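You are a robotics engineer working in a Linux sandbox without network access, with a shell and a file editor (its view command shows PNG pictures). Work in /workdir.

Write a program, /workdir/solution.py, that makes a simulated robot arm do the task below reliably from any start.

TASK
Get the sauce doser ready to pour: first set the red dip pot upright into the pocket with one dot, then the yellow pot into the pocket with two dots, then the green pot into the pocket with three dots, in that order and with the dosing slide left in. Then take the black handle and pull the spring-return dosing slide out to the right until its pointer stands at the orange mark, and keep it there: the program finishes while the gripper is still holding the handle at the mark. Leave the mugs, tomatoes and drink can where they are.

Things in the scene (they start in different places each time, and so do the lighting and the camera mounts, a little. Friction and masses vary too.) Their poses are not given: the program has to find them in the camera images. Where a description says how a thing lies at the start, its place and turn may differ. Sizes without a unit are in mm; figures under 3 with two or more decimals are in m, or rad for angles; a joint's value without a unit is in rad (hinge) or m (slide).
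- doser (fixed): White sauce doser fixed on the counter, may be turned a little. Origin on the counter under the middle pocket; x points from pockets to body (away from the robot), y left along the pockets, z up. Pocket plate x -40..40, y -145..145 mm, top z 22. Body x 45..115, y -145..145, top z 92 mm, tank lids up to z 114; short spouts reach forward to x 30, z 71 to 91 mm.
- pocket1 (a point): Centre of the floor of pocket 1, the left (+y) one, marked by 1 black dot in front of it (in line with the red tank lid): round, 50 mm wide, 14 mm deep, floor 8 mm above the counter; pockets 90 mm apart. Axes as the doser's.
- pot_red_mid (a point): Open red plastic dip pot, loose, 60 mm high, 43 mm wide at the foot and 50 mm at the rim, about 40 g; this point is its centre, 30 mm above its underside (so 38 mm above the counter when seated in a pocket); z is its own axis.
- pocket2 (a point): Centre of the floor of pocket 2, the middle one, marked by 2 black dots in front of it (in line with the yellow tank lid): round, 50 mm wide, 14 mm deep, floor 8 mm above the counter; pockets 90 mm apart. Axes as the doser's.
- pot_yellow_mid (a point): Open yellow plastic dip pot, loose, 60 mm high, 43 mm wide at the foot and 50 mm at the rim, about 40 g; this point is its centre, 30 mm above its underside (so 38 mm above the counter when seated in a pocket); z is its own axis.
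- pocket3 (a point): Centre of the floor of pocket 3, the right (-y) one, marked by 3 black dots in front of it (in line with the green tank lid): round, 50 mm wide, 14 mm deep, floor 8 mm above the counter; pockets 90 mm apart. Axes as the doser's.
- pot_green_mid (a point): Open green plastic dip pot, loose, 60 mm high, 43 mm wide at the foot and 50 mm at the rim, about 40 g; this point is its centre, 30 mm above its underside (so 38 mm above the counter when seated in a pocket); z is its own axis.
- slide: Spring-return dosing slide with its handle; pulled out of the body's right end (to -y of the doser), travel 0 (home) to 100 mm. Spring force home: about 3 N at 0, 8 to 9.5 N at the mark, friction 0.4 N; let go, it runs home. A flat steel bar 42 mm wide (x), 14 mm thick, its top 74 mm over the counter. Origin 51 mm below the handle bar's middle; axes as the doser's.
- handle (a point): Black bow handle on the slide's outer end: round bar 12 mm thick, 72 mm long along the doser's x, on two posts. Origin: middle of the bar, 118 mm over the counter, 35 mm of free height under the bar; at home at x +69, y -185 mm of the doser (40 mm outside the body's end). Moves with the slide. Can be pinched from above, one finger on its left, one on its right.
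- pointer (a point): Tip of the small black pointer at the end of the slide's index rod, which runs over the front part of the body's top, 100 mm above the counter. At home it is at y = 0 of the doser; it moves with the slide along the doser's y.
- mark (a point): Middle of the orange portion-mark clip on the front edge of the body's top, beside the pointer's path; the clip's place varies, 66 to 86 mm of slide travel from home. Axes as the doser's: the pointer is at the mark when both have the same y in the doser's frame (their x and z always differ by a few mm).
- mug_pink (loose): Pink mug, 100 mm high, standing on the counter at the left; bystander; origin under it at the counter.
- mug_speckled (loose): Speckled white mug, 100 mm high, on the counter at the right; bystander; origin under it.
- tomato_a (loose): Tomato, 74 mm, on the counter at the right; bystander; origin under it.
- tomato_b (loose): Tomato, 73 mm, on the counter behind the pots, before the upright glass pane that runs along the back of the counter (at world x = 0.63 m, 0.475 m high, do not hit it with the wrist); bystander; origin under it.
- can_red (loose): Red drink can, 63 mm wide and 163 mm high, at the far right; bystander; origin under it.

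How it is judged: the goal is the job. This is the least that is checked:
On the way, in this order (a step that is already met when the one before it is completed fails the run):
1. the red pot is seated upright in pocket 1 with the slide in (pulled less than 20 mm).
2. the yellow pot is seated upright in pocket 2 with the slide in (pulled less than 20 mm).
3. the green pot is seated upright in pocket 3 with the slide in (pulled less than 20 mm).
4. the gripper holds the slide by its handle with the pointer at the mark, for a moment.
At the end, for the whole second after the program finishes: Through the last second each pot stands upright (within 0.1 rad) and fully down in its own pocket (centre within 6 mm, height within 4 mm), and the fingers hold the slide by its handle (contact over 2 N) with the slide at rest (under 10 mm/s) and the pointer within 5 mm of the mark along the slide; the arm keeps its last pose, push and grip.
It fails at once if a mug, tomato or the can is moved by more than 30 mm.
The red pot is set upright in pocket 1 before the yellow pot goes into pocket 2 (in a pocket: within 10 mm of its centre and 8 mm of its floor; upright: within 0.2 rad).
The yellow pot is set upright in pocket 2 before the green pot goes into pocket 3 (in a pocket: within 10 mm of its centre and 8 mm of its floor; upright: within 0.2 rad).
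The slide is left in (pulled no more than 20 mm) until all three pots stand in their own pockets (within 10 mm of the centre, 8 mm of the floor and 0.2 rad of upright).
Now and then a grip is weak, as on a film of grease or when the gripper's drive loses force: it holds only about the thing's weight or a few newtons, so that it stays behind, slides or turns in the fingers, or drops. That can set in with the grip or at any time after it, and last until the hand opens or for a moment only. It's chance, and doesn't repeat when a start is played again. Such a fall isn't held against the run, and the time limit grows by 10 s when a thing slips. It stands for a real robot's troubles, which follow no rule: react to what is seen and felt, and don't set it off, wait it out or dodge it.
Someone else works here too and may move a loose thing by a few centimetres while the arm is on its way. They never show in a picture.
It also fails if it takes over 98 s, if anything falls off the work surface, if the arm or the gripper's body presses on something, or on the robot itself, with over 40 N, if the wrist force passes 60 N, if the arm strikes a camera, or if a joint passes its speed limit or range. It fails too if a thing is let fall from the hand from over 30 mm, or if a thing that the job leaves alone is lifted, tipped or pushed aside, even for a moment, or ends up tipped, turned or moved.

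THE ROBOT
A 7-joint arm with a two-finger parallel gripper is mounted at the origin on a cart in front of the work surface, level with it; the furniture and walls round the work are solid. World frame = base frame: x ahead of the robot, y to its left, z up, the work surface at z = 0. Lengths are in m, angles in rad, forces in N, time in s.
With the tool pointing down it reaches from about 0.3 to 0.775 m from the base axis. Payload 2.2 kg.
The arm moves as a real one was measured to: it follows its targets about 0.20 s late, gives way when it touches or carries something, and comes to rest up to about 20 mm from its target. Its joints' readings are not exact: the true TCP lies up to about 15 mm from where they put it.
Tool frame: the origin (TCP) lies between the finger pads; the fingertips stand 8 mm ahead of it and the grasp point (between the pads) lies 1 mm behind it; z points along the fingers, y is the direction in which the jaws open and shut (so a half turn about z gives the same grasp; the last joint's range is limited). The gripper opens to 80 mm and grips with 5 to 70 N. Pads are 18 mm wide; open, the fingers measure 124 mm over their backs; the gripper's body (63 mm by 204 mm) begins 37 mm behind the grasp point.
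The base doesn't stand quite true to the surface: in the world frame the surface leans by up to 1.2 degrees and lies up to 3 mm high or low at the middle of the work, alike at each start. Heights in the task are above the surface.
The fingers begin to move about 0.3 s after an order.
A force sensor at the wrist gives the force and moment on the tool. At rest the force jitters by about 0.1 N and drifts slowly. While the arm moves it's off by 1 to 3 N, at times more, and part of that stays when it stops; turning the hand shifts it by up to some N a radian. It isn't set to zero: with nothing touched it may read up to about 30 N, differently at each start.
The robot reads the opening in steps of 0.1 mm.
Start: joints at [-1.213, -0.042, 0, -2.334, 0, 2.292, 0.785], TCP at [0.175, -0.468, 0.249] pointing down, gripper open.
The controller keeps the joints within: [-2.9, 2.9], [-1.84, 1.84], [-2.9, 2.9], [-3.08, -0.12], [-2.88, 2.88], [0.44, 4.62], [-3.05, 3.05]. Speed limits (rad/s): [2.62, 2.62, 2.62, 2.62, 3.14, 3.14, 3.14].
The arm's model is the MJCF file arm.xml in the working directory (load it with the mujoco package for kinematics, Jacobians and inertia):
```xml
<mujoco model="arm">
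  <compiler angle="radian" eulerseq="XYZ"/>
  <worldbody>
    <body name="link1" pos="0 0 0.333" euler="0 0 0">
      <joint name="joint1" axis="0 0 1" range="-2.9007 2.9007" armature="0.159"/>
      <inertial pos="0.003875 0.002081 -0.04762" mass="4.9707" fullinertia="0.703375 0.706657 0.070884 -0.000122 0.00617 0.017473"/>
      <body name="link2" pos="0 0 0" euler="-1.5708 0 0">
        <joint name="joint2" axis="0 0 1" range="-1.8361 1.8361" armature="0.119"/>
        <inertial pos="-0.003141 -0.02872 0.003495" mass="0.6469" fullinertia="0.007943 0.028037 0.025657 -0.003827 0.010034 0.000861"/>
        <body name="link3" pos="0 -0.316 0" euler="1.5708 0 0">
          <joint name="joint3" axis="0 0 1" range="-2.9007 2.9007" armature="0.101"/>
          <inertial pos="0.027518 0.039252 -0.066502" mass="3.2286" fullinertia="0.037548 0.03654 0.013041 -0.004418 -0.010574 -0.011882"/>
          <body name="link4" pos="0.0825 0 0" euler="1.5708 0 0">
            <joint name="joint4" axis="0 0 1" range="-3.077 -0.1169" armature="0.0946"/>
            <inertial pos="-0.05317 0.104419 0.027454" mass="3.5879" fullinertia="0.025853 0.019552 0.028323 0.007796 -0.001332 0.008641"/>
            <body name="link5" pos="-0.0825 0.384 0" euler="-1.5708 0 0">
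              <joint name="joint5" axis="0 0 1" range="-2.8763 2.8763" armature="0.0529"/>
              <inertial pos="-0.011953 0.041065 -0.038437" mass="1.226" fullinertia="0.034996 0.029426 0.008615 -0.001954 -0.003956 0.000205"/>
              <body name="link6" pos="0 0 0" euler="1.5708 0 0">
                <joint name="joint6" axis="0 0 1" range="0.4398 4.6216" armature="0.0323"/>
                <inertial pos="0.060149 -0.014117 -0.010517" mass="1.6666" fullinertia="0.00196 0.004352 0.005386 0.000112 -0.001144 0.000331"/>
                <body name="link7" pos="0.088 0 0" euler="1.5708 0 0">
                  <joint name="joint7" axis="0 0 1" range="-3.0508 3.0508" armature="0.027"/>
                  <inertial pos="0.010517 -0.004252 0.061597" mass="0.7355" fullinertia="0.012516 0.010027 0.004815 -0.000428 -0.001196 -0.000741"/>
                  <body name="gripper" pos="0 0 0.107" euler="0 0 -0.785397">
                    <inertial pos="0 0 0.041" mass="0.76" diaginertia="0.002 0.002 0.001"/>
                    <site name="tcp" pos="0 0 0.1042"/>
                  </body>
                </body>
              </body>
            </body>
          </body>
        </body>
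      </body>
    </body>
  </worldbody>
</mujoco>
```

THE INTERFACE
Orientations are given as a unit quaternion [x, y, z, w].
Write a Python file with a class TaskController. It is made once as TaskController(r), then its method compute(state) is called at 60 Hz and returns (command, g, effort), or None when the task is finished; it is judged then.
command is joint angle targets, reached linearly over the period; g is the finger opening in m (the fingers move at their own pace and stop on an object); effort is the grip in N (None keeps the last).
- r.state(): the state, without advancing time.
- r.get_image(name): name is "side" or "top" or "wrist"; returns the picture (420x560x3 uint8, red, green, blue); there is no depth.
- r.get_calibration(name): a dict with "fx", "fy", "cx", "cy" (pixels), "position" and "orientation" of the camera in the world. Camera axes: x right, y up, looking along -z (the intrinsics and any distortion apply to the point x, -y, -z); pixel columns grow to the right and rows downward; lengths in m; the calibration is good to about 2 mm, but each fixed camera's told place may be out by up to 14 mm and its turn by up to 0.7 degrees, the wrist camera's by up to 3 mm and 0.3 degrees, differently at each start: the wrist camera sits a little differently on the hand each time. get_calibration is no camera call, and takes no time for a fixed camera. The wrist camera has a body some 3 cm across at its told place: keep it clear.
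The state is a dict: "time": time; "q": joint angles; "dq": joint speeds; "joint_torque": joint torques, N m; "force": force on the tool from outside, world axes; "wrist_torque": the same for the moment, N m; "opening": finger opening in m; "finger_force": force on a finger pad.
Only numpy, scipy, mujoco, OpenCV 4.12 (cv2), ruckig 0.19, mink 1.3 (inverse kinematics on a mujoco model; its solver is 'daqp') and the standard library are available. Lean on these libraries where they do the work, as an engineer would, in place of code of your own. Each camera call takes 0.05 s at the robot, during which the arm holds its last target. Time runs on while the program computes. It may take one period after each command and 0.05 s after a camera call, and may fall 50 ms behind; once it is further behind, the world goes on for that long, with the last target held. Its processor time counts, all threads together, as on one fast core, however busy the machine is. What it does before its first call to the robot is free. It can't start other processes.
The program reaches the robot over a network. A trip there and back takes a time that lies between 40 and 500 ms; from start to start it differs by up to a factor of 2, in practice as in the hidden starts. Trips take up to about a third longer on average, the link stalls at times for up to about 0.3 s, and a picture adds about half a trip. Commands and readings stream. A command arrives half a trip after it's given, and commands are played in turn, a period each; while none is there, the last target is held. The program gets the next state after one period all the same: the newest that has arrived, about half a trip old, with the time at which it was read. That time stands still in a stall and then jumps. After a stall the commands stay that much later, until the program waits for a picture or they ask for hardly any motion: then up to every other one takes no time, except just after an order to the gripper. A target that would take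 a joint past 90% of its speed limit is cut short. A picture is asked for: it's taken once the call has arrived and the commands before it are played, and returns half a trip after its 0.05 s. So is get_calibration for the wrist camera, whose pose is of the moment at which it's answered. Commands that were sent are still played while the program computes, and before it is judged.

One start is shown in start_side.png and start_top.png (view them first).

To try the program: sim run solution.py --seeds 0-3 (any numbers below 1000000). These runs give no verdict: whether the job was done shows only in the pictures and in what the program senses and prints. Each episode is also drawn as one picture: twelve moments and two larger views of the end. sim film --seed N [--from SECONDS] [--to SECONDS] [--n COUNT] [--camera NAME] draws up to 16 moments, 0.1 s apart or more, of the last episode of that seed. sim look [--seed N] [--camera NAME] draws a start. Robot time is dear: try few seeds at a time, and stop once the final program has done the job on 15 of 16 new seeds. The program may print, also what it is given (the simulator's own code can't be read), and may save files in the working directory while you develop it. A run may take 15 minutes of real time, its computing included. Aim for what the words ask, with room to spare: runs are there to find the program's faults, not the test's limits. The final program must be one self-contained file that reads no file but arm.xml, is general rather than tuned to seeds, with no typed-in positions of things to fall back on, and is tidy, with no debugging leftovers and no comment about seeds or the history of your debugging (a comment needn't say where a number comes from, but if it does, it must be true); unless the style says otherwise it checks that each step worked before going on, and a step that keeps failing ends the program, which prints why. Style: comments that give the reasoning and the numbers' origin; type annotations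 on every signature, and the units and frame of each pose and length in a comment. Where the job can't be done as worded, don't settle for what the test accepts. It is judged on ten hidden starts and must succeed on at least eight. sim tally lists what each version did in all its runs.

View /workdir/start_side.png

View /workdir/start_top.png

```bash
cd /workdir; ls -la; sim --help; nproc; python -V
```

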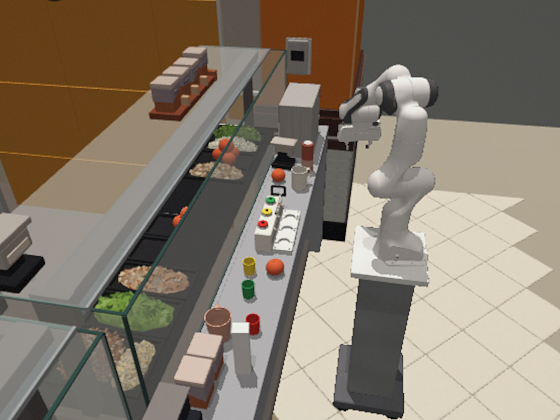

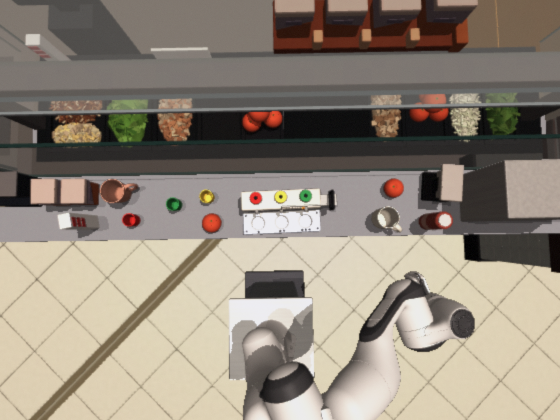

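```text
total 636
drwxr-xr-x  3 agent agent   4096 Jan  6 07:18 .
drwxr-xr-x 23 root  root    4096 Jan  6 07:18 ..
-rw-r--r--  1 agent agent   2539 Jan  1  1970 arm.xml
drwxr-xr-x  2 agent agent   4096 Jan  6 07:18 pics
-rw-r--r--  1 agent agent 321228 Jan  1  1970 start_side.png
-rw-r--r--  1 agent agent 307261 Jan  1  1970 start_top.png
usage: sim [-h] {run,look,film,tally} ...

positional arguments:
  {run,look,film,tally}

options:
  -h, --help            show this help message and exit
4
Python 3.13.15
```

```bash
cd /workdir; sim run --help; sim look --help; sim film --help; sim tally --help; ls pics; sim look --seed 1 --camera wrist; for s in 1 2 3; do sim look --seed $s --camera top; done; ls pics
```

```bash
cd /workdir; python -c "
import cv2
a=cv2.imread('start_top.png');print(a.shape)
cv2.imwrite('/tmp/a.png',cv2.resize(a[150:260,40:480],None,fx=3.5,fy=3.5,interpolation=cv2.INTER_CUBIC))
a=cv2.imread('start_side.png')
cv2.imwrite('/tmp/b.png',cv2.resize(a[100:400,160:360],None,fx=4,fy=4,interpolation=cv2.INTER_CUBIC))"
```

View /tmp/a.png

View /tmp/b.png

```text
usage: sim run [-h] [--seeds SEEDS] [--film] program

positional arguments:
  program

options:
  -h, --help     show this help message and exit
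  --seeds SEEDS
  --film
usage: sim look [-h] [--seed SEED] [--camera CAMERA]

options:
  -h, --help       show this help message and exit
  --seed SEED
  --camera CAMERA
usage: sim film [-h] [--seed SEED] [--from START] [--to STOP] [--n N]
                [--camera CAMERA]

options:
  -h, --help       show this help message and exit
  --seed SEED
  --from START
  --to STOP
  --n N
  --camera CAMERA
usage: sim tally [-h] [program]

positional arguments:
  program

options:
  -h, --help  show this help message and exit
picture: /workdir/pics/look_1.png
picture: /workdir/pics/look_2.png
picture: /workdir/pics/look_3.png
picture: /workdir/pics/look_4.png
look_1.png
look_2.png
look_3.png
look_4.png
```

```text
(420, 560, 3)
```

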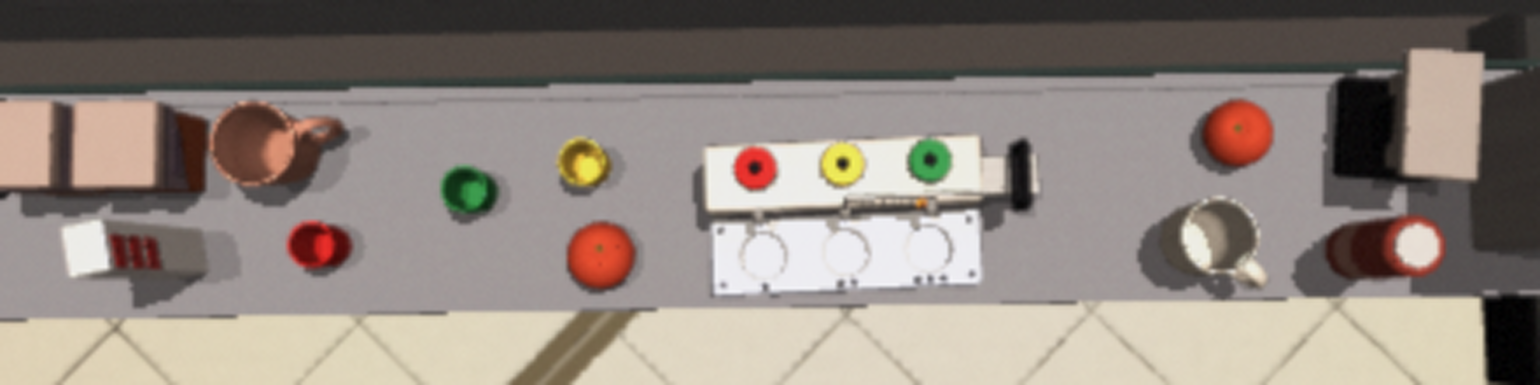

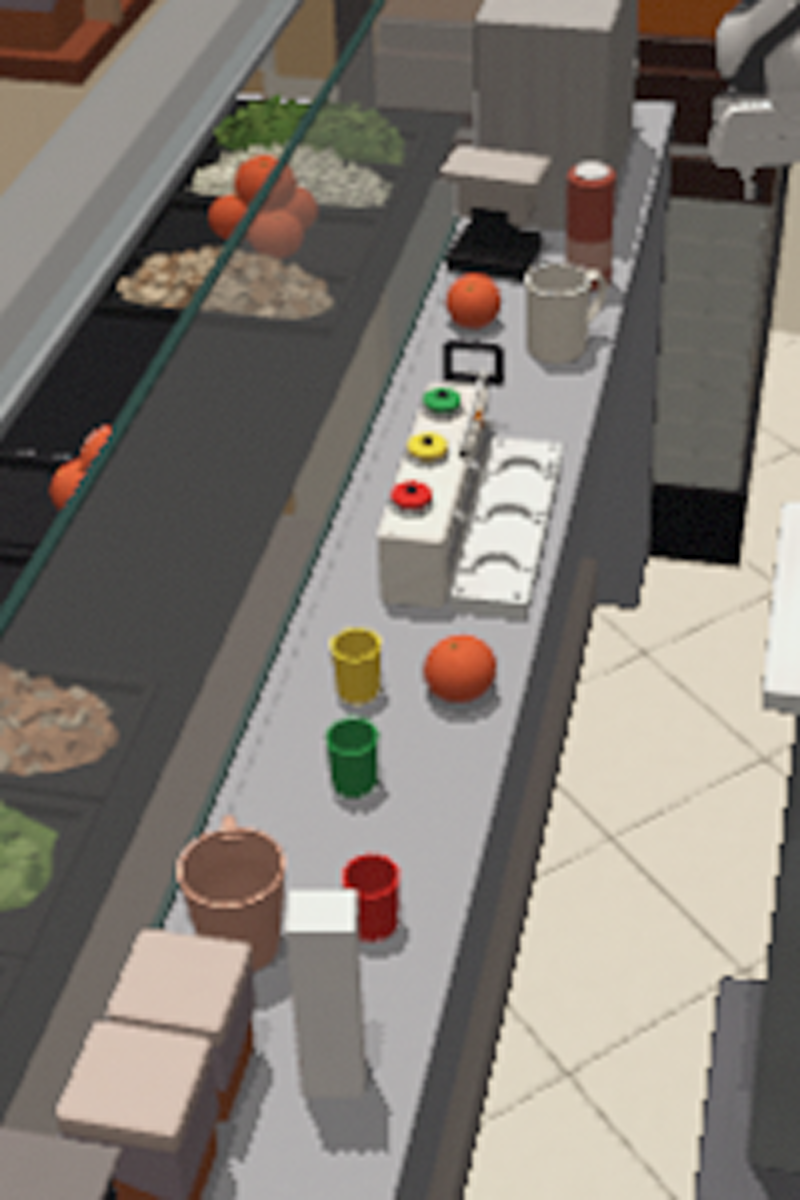

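```bash
cd /workdir; for s in 4 5 6 7 8 9; do sim look --seed $s --camera top; done; python -c "
import cv2,numpy as np
ims=[cv2.imread(f'pics/look_{i}.png') for i in range(2,11)]
print([i.shape for i in ims], cv2.imread('pics/look_1.png').shape)
f=ims[0].shape[0]/420
cv2.imwrite('/tmp/a.png',np.vstack([cv2.resize(a[int(160*f):int(250*f),int(40*f):int(480*f)],(1100,225),interpolation=cv2.INTER_CUBIC) for a in ims]))"
```

View /tmp/a.png

View /workdir/pics/look_1.png

```text
picture: /workdir/pics/look_5.png
picture: /workdir/pics/look_6.png
picture: /workdir/pics/look_7.png
picture: /workdir/pics/look_8.png
picture: /workdir/pics/look_9.png
picture: /workdir/pics/look_10.png
[(420, 560, 3), (420, 560, 3), (420, 560, 3), (420, 560, 3), (420, 560, 3), (420, 560, 3), (420, 560, 3), (420, 560, 3), (420, 560, 3)] (420, 560, 3)
```

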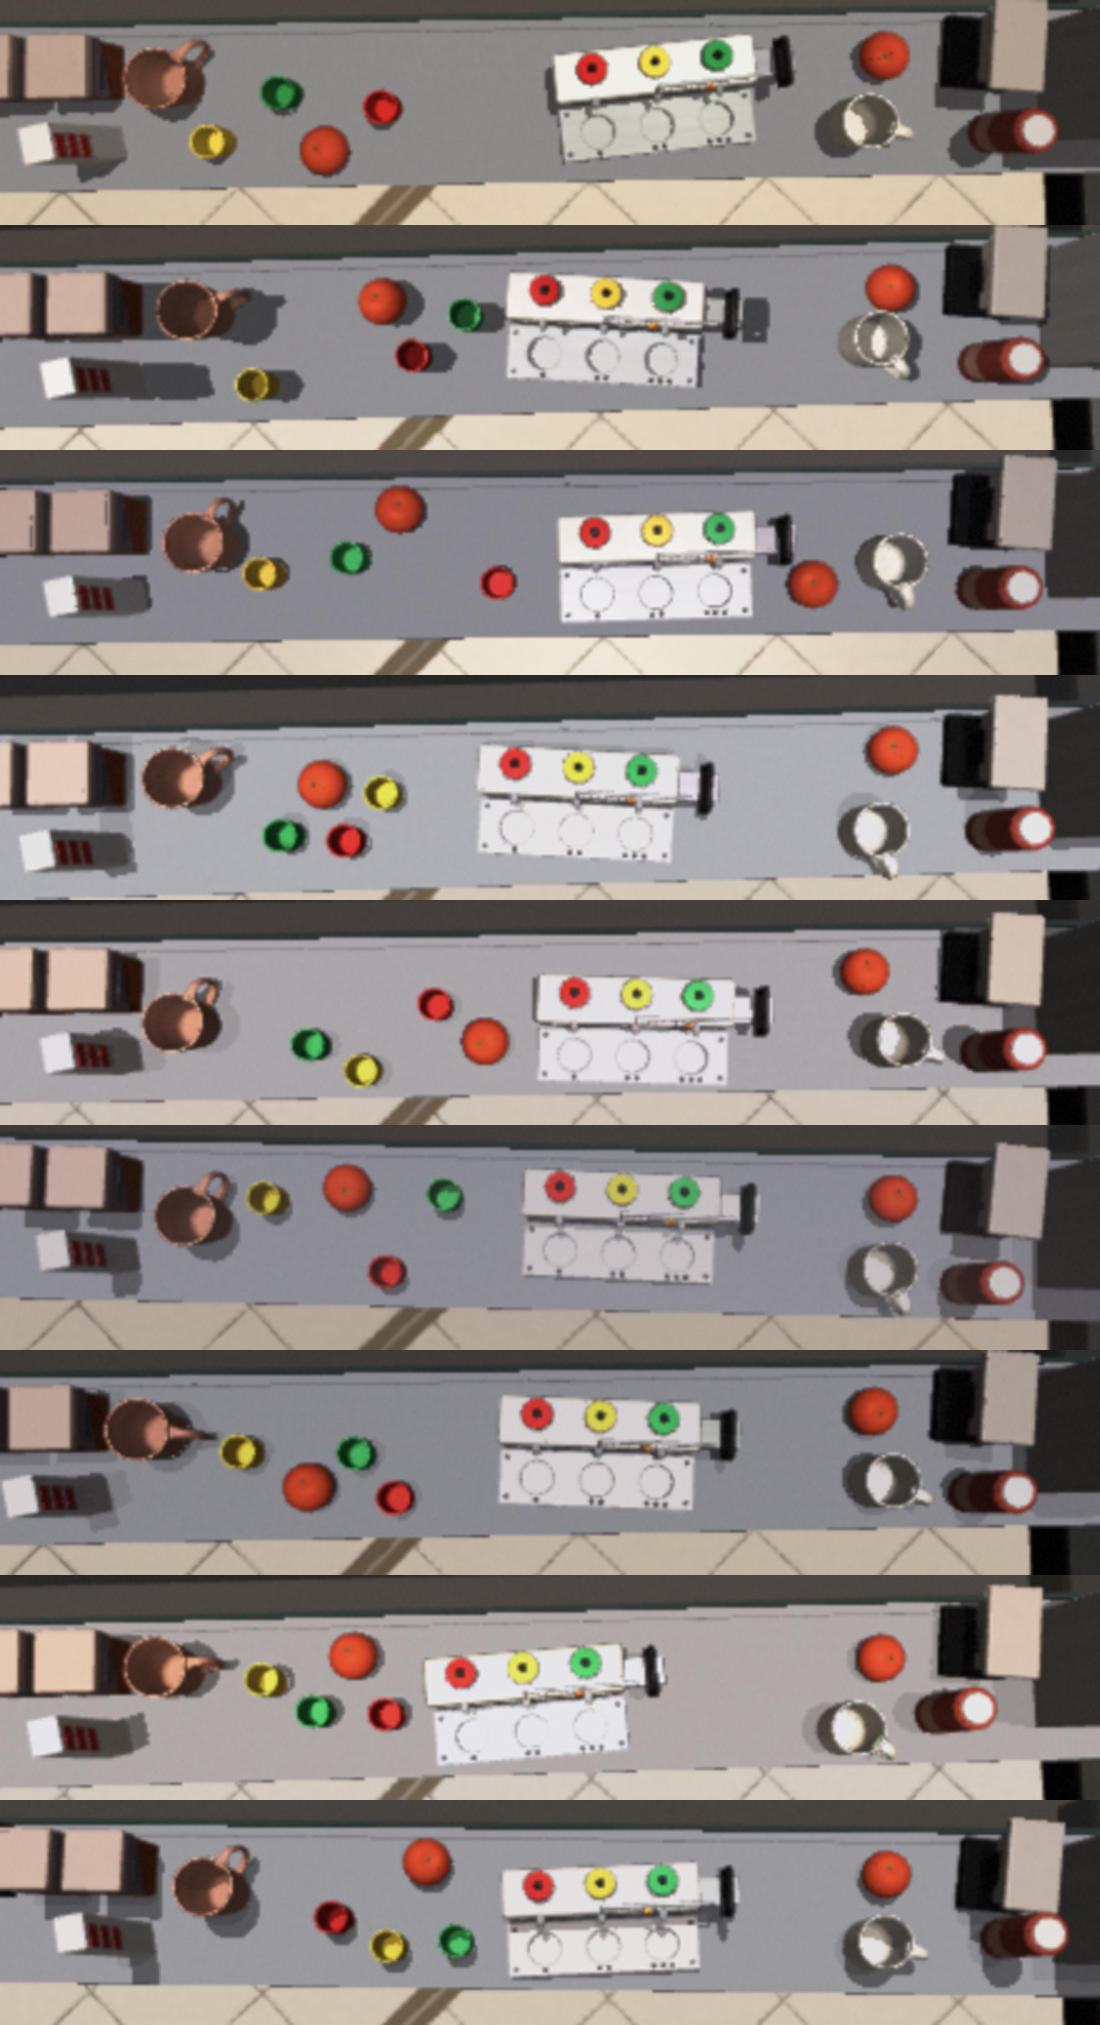

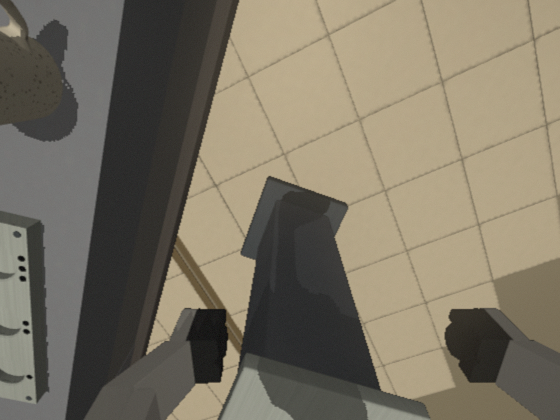

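```bash
cd /workdir; mkdir -p dev; cat > dev/p0.py <<'E'
import numpy as np, mujoco, cv2, pickle, time
from scipy.spatial.transform import Rotation as R
class TaskController:
    def __init__(s,r):
        s.r=r; np.set_printoptions(precision=4,suppress=True)
        m=mujoco.MjModel.from_xml_path('arm.xml'); d=mujoco.MjData(m)
        st=r.state(); print(st)
        d.qpos[:]=st['q']; mujoco.mj_kinematics(m,d)
        p=d.site_xpos[0].copy(); Rm=d.site_xmat[0].reshape(3,3).copy(); print(p,Rm)
        out={}
        for n in ['top','side','wrist']:
            c=r.get_calibration(n); print(n,c, r.state()['time']); out[n]=(c,r.get_image(n)); print(r.state()['time'])
        print(Rm.T@(np.array(c['position'])-p), Rm.T@R.from_quat(c['orientation']).as_matrix())
        pickle.dump(out,open('dev/p0.pkl','wb'))
    def compute(s,st): return None
E
sim run dev/p0.py --seeds 0-1; ls dev pics
```

```text
seed 0: ran (2.02 s)
  peaks (forces smoothed over 0.04 s; joint_speed as a share of its limit): {'wrist_N': 0.06, 'joint_speed': 0.0}
  printed:
    {'time': 0.0, 'q': array([-1.2131, -0.0364,  0.0001, -2.3375, -0.    ,  2.292 ,  0.7854]), 'dq': array([-0.0016, -0.0001, -0.0014,  0.0006,  0.0006,  0.0023,  0.0002]), 'joint_torque': array([  0.089 , -28.0295,   0.1413,  21.574 ,   0.4495,   2.5816,
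             0.0519]), 'force': array([  7.2253,  14.1737, -23.7593]), 'wrist_torque': array([ 0.442 , -0.0069,  0.1281]), 'finger_force': 0.0, 'opening': 0.08051799999999999}
    [ 0.1745 -0.4666  0.2451] [[ 0.3502 -0.9367 -0.0032]
     [-0.9366 -0.3502  0.0085]
     [-0.0091 -0.     -1.    ]]
    top {'fx': 367.1531791410054, 'fy': 367.1531791410054, 'cx': 278.3290423281032, 'cy': 205.64243369798115, 'position': array([ 0.4312, -0.0213,  1.4086]), 'orientation': array([-0.0185,  0.0241,  0.7078, -0.7058])} 0.0
    0.1417
    side {'fx': 483.7341812985014, 'fy': 483.7341812985014, 'cx': 274.91974360853, 'cy': 213.1921713673131, 'position': array([0.1309, 1.6039, 1.2465]), 'orientation': array([-0.0491,  0.463 ,  0.8803, -0.0911])} 0.1417
    0.3833
    wrist {'fx': 314.15110693737535, 'fy': 314.15110693737535, 'cx': 276.90669488176513, 'cy': 208.28946426097136, 'position': array([ 0.2248, -0.5334,  0.3291]), 'orientation': array([ 0.0339, -0.1854,  0.9665, -0.1744])} 0.475
    0.675
    [ 0.0795 -0.0238 -0.0848] [[-0.0005  0.9323  0.3617]
     [ 1.      0.0008 -0.0006]
     [-0.0009  0.3617 -0.9323]]
seed 1: ran (1.82 s)
  peaks (forces smoothed over 0.04 s; joint_speed as a share of its limit): {'wrist_N': 0.06, 'joint_speed': 0.0}
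  printed:
    {'time': 0.0, 'q': array([-1.2131, -0.0364,  0.0001, -2.3375,  0.    ,  2.292 ,  0.7854]), 'dq': array([-0.0014,  0.0004,  0.0015,  0.002 ,  0.0008,  0.0012,  0.0007]), 'joint_torque': array([  0.0978, -27.9644,   0.1726,  21.6516,   0.5075,   2.6066,
             0.0509]), 'force': array([  2.1899, -13.3078,  -6.1211]), 'wrist_torque': array([ 0.0314, -0.0155,  0.0257]), 'finger_force': 0.0, 'opening': 0.08051799999999999}
    [ 0.1745 -0.4666  0.2451] [[ 0.3502 -0.9367 -0.0032]
     [-0.9366 -0.3502  0.0085]
     [-0.0091 -0.     -1.    ]]
    top {'fx': 367.1531791410054, 'fy': 367.1531791410054, 'cx': 278.3290423281032, 'cy': 205.64243369798115, 'position': array([ 0.421 , -0.029 ,  1.3978]), 'orientation': array([-0.0101,  0.0156,  0.7136, -0.7003])} 0.0
    0.1083
    side {'fx': 483.7341812985014, 'fy': 483.7341812985014, 'cx': 274.91974360853, 'cy': 213.1921713673131, 'position': array([0.1488, 1.6082, 1.2706]), 'orientation': array([-0.0444,  0.4615,  0.8818, -0.086 ])} 0.1083
    0.275
    wrist {'fx': 314.15110693737535, 'fy': 314.15110693737535, 'cx': 276.90669488176513, 'cy': 208.28946426097136, 'position': array([ 0.2248, -0.5334,  0.3291]), 'orientation': array([ 0.0339, -0.1854,  0.9665, -0.1744])} 0.3417
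    0.4917
    [ 0.0795 -0.0238 -0.0848] [[-0.0005  0.9323  0.3617]
     [ 1.      0.0008 -0.0006]
     [-0.0009  0.3617 -0.9323]]
2 run
dev:
p0.pkl
p0.py

pics:
look_1.png
look_10.png
look_2.png
look_3.png
look_4.png
look_5.png
look_6.png
look_7.png
look_8.png
look_9.png
```

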